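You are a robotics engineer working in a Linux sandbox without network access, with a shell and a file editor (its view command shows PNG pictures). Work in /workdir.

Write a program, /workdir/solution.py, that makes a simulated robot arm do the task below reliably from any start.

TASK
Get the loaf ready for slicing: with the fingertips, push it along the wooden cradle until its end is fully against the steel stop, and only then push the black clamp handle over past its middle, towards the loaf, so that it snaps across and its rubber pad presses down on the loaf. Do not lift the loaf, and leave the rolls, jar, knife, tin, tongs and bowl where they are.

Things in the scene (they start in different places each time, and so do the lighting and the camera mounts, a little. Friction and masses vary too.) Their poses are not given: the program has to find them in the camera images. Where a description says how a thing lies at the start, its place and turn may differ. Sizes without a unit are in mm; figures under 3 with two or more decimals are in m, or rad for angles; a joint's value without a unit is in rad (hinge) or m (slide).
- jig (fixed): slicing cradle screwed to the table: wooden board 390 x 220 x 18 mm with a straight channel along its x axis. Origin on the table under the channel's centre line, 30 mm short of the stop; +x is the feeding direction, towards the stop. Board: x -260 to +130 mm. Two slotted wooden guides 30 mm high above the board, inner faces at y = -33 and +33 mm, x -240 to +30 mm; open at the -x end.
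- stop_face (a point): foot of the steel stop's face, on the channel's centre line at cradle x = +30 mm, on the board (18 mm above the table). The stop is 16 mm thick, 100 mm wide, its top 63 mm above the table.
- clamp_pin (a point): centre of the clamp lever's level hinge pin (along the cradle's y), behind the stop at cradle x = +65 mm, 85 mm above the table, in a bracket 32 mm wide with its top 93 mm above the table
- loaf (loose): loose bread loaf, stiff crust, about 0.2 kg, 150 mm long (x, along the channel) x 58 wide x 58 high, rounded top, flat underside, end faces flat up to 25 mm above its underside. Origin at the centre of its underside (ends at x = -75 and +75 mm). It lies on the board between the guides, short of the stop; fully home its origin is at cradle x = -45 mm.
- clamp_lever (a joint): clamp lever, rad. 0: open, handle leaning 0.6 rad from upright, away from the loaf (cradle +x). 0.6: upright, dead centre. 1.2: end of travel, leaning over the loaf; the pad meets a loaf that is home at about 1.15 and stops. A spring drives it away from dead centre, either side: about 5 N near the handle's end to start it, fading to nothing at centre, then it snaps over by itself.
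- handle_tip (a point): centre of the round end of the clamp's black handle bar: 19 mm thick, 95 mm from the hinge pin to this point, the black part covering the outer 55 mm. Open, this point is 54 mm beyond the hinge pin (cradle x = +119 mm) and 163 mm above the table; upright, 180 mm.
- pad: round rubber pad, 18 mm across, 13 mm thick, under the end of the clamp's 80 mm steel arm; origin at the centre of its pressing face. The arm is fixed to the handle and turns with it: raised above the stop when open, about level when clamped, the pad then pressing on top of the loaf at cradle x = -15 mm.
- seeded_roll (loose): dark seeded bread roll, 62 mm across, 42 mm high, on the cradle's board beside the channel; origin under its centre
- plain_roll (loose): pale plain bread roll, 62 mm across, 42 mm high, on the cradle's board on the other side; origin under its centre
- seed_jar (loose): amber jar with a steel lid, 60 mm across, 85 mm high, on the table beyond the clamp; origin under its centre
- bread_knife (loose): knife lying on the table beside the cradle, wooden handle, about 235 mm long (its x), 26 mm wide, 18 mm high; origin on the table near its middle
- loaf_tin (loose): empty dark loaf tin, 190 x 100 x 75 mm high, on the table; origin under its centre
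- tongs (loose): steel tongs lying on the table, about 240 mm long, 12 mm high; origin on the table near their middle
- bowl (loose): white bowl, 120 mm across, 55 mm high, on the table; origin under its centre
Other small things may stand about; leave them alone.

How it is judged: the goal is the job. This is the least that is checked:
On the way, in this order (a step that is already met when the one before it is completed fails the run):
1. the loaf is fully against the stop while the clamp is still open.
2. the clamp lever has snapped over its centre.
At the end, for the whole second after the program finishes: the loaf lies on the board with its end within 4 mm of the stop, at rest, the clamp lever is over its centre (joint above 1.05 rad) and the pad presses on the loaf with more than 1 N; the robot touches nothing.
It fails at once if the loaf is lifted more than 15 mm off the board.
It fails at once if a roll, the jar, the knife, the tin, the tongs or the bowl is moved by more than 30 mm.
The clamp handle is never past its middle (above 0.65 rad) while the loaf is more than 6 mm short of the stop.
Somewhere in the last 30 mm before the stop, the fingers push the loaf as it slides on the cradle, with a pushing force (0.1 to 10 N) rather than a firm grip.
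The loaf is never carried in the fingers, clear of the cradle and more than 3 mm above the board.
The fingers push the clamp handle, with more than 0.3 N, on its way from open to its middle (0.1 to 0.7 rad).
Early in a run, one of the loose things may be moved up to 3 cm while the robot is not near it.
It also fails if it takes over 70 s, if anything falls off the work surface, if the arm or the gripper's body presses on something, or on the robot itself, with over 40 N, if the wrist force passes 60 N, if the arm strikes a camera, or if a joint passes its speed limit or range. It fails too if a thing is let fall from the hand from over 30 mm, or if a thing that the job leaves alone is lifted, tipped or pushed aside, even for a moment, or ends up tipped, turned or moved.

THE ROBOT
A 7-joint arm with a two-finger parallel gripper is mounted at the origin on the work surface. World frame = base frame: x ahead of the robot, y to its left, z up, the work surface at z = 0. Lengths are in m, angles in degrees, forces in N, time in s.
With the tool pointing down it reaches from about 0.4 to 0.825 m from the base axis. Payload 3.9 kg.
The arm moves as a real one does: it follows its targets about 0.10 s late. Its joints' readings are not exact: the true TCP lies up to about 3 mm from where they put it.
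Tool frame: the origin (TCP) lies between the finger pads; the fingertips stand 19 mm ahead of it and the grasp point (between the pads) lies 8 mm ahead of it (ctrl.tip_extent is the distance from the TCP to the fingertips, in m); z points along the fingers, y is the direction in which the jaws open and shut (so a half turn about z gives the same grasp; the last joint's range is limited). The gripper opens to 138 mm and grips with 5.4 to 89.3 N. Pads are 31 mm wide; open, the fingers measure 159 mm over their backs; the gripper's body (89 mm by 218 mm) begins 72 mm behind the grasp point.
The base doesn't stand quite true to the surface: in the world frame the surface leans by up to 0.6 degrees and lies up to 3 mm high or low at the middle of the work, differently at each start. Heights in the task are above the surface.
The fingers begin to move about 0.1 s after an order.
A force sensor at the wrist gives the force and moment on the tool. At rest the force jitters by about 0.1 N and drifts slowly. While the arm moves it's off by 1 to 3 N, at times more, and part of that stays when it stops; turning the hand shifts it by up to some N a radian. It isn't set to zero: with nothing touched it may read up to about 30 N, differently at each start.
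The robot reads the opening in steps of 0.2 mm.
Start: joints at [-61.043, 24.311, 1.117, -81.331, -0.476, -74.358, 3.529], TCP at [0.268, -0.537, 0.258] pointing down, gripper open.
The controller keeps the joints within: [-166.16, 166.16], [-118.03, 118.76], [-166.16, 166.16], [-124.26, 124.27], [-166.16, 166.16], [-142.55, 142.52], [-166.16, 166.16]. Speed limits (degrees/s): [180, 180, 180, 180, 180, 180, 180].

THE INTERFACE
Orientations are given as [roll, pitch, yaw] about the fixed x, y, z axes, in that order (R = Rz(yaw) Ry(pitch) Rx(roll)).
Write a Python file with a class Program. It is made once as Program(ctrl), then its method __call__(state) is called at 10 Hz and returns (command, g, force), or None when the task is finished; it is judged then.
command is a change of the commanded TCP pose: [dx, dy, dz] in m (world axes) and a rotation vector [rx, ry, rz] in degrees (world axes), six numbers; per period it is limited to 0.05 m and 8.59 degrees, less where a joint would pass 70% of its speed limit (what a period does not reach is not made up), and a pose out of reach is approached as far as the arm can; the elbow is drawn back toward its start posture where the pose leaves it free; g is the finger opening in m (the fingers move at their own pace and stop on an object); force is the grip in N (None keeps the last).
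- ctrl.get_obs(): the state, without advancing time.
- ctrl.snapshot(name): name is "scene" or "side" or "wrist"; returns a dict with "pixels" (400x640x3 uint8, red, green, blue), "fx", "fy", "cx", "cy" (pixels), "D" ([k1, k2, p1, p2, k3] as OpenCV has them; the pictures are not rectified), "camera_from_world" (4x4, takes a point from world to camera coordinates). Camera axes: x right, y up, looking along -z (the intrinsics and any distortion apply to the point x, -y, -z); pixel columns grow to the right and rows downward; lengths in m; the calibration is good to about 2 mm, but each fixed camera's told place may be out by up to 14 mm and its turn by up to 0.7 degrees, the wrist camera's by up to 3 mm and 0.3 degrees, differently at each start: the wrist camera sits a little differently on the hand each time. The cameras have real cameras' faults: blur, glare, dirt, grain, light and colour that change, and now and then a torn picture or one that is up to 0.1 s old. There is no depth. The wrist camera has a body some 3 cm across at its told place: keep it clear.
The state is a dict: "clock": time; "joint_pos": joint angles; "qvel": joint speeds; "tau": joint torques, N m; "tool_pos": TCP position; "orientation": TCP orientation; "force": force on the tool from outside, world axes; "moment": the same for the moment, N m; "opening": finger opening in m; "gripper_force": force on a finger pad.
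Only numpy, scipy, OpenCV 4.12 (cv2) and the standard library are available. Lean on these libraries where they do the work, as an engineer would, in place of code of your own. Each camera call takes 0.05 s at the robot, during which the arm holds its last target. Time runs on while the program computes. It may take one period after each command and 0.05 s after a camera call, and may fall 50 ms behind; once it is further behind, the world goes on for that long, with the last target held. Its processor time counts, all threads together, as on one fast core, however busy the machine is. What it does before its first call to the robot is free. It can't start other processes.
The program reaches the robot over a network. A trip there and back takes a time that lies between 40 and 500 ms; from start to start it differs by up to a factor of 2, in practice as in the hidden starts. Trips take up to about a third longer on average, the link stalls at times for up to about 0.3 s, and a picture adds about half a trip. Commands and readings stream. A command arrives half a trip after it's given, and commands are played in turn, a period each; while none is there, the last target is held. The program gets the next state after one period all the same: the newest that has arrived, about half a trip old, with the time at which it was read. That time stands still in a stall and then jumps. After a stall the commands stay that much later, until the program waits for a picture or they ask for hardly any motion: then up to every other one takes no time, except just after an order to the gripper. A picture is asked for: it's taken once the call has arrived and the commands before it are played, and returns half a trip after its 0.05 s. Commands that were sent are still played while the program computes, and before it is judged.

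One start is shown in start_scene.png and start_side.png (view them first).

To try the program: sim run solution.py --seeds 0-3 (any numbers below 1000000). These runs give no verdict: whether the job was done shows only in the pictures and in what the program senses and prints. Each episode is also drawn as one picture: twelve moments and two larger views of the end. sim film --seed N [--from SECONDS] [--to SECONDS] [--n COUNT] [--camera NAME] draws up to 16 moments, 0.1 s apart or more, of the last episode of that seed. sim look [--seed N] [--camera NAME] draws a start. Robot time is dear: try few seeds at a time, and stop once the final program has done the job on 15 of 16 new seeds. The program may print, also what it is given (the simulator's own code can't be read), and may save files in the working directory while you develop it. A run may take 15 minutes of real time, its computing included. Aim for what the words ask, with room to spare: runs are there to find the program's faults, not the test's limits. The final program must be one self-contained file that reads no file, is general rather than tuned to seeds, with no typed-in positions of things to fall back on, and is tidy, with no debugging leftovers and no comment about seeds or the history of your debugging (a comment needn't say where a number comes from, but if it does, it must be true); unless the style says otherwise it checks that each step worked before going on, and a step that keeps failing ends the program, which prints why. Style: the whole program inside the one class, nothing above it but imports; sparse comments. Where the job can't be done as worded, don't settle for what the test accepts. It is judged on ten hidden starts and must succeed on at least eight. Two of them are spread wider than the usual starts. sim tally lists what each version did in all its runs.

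View /workdir/start_scene.png

View /workdir/start_side.png

```bash
cd /workdir; ls -la; sim --help; sim run --help; sim look --help; sim film --help; nproc; python3 -c "import cv2,scipy,numpy;print(cv2.__version__,scipy.__version__,numpy.__version__)"
```

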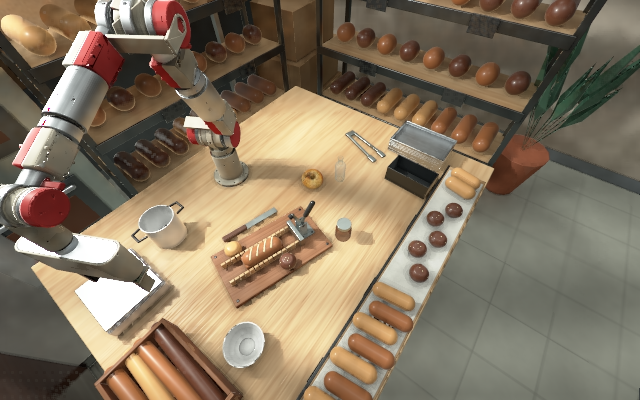

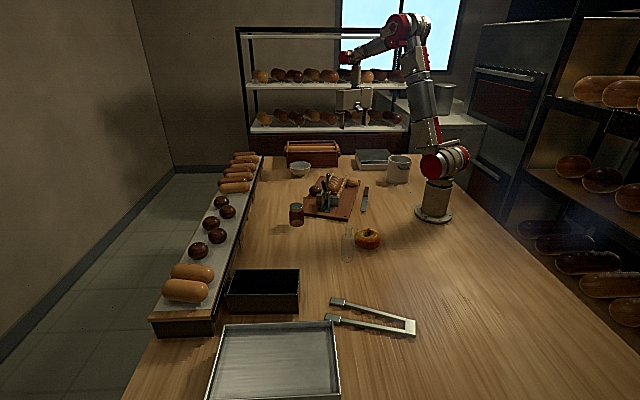

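```text
total 784
drwxr-xr-x  3 agent agent   4096 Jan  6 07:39 .
drwxr-xr-x 23 root  root    4096 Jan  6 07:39 ..
drwxr-xr-x  2 agent agent   4096 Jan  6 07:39 pics
-rw-r--r--  1 agent agent 369535 Jan  1  1970 start_scene.png
-rw-r--r--  1 agent agent 413861 Jan  1  1970 start_side.png
usage: sim [-h] {run,look,film,tally} ...

positional arguments:
  {run,look,film,tally}

options:
  -h, --help            show this help message and exit
usage: sim run [-h] [--seeds SEEDS] [--film] program

positional arguments:
  program

options:
  -h, --help     show this help message and exit
  --seeds SEEDS
  --film
usage: sim look [-h] [--seed SEED] [--camera CAMERA]

options:
  -h, --help       show this help message and exit
  --seed SEED
  --camera CAMERA
usage: sim film [-h] [--seed SEED] [--from START] [--to STOP] [--n N]
                [--camera CAMERA]

options:
  -h, --help       show this help message and exit
  --seed SEED
  --from START
  --to STOP
  --n N
  --camera CAMERA
4
4.12.0 1.16.1 2.3.5
```

```bash
cd /workdir; for s in 1 2 3 4 5 6; do sim look --seed $s; done; sim look --seed 1 --camera wrist; ls pics
```

```text
picture: /workdir/pics/look_1.png
picture: /workdir/pics/look_2.png
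picture: /workdir/pics/look_3.png
picture: /workdir/pics/look_4.png
picture: /workdir/pics/look_5.png
picture: /workdir/pics/look_6.png
picture: /workdir/pics/look_7.png
look_1.png
look_2.png
look_3.png
look_4.png
look_5.png
look_6.png
look_7.png
```

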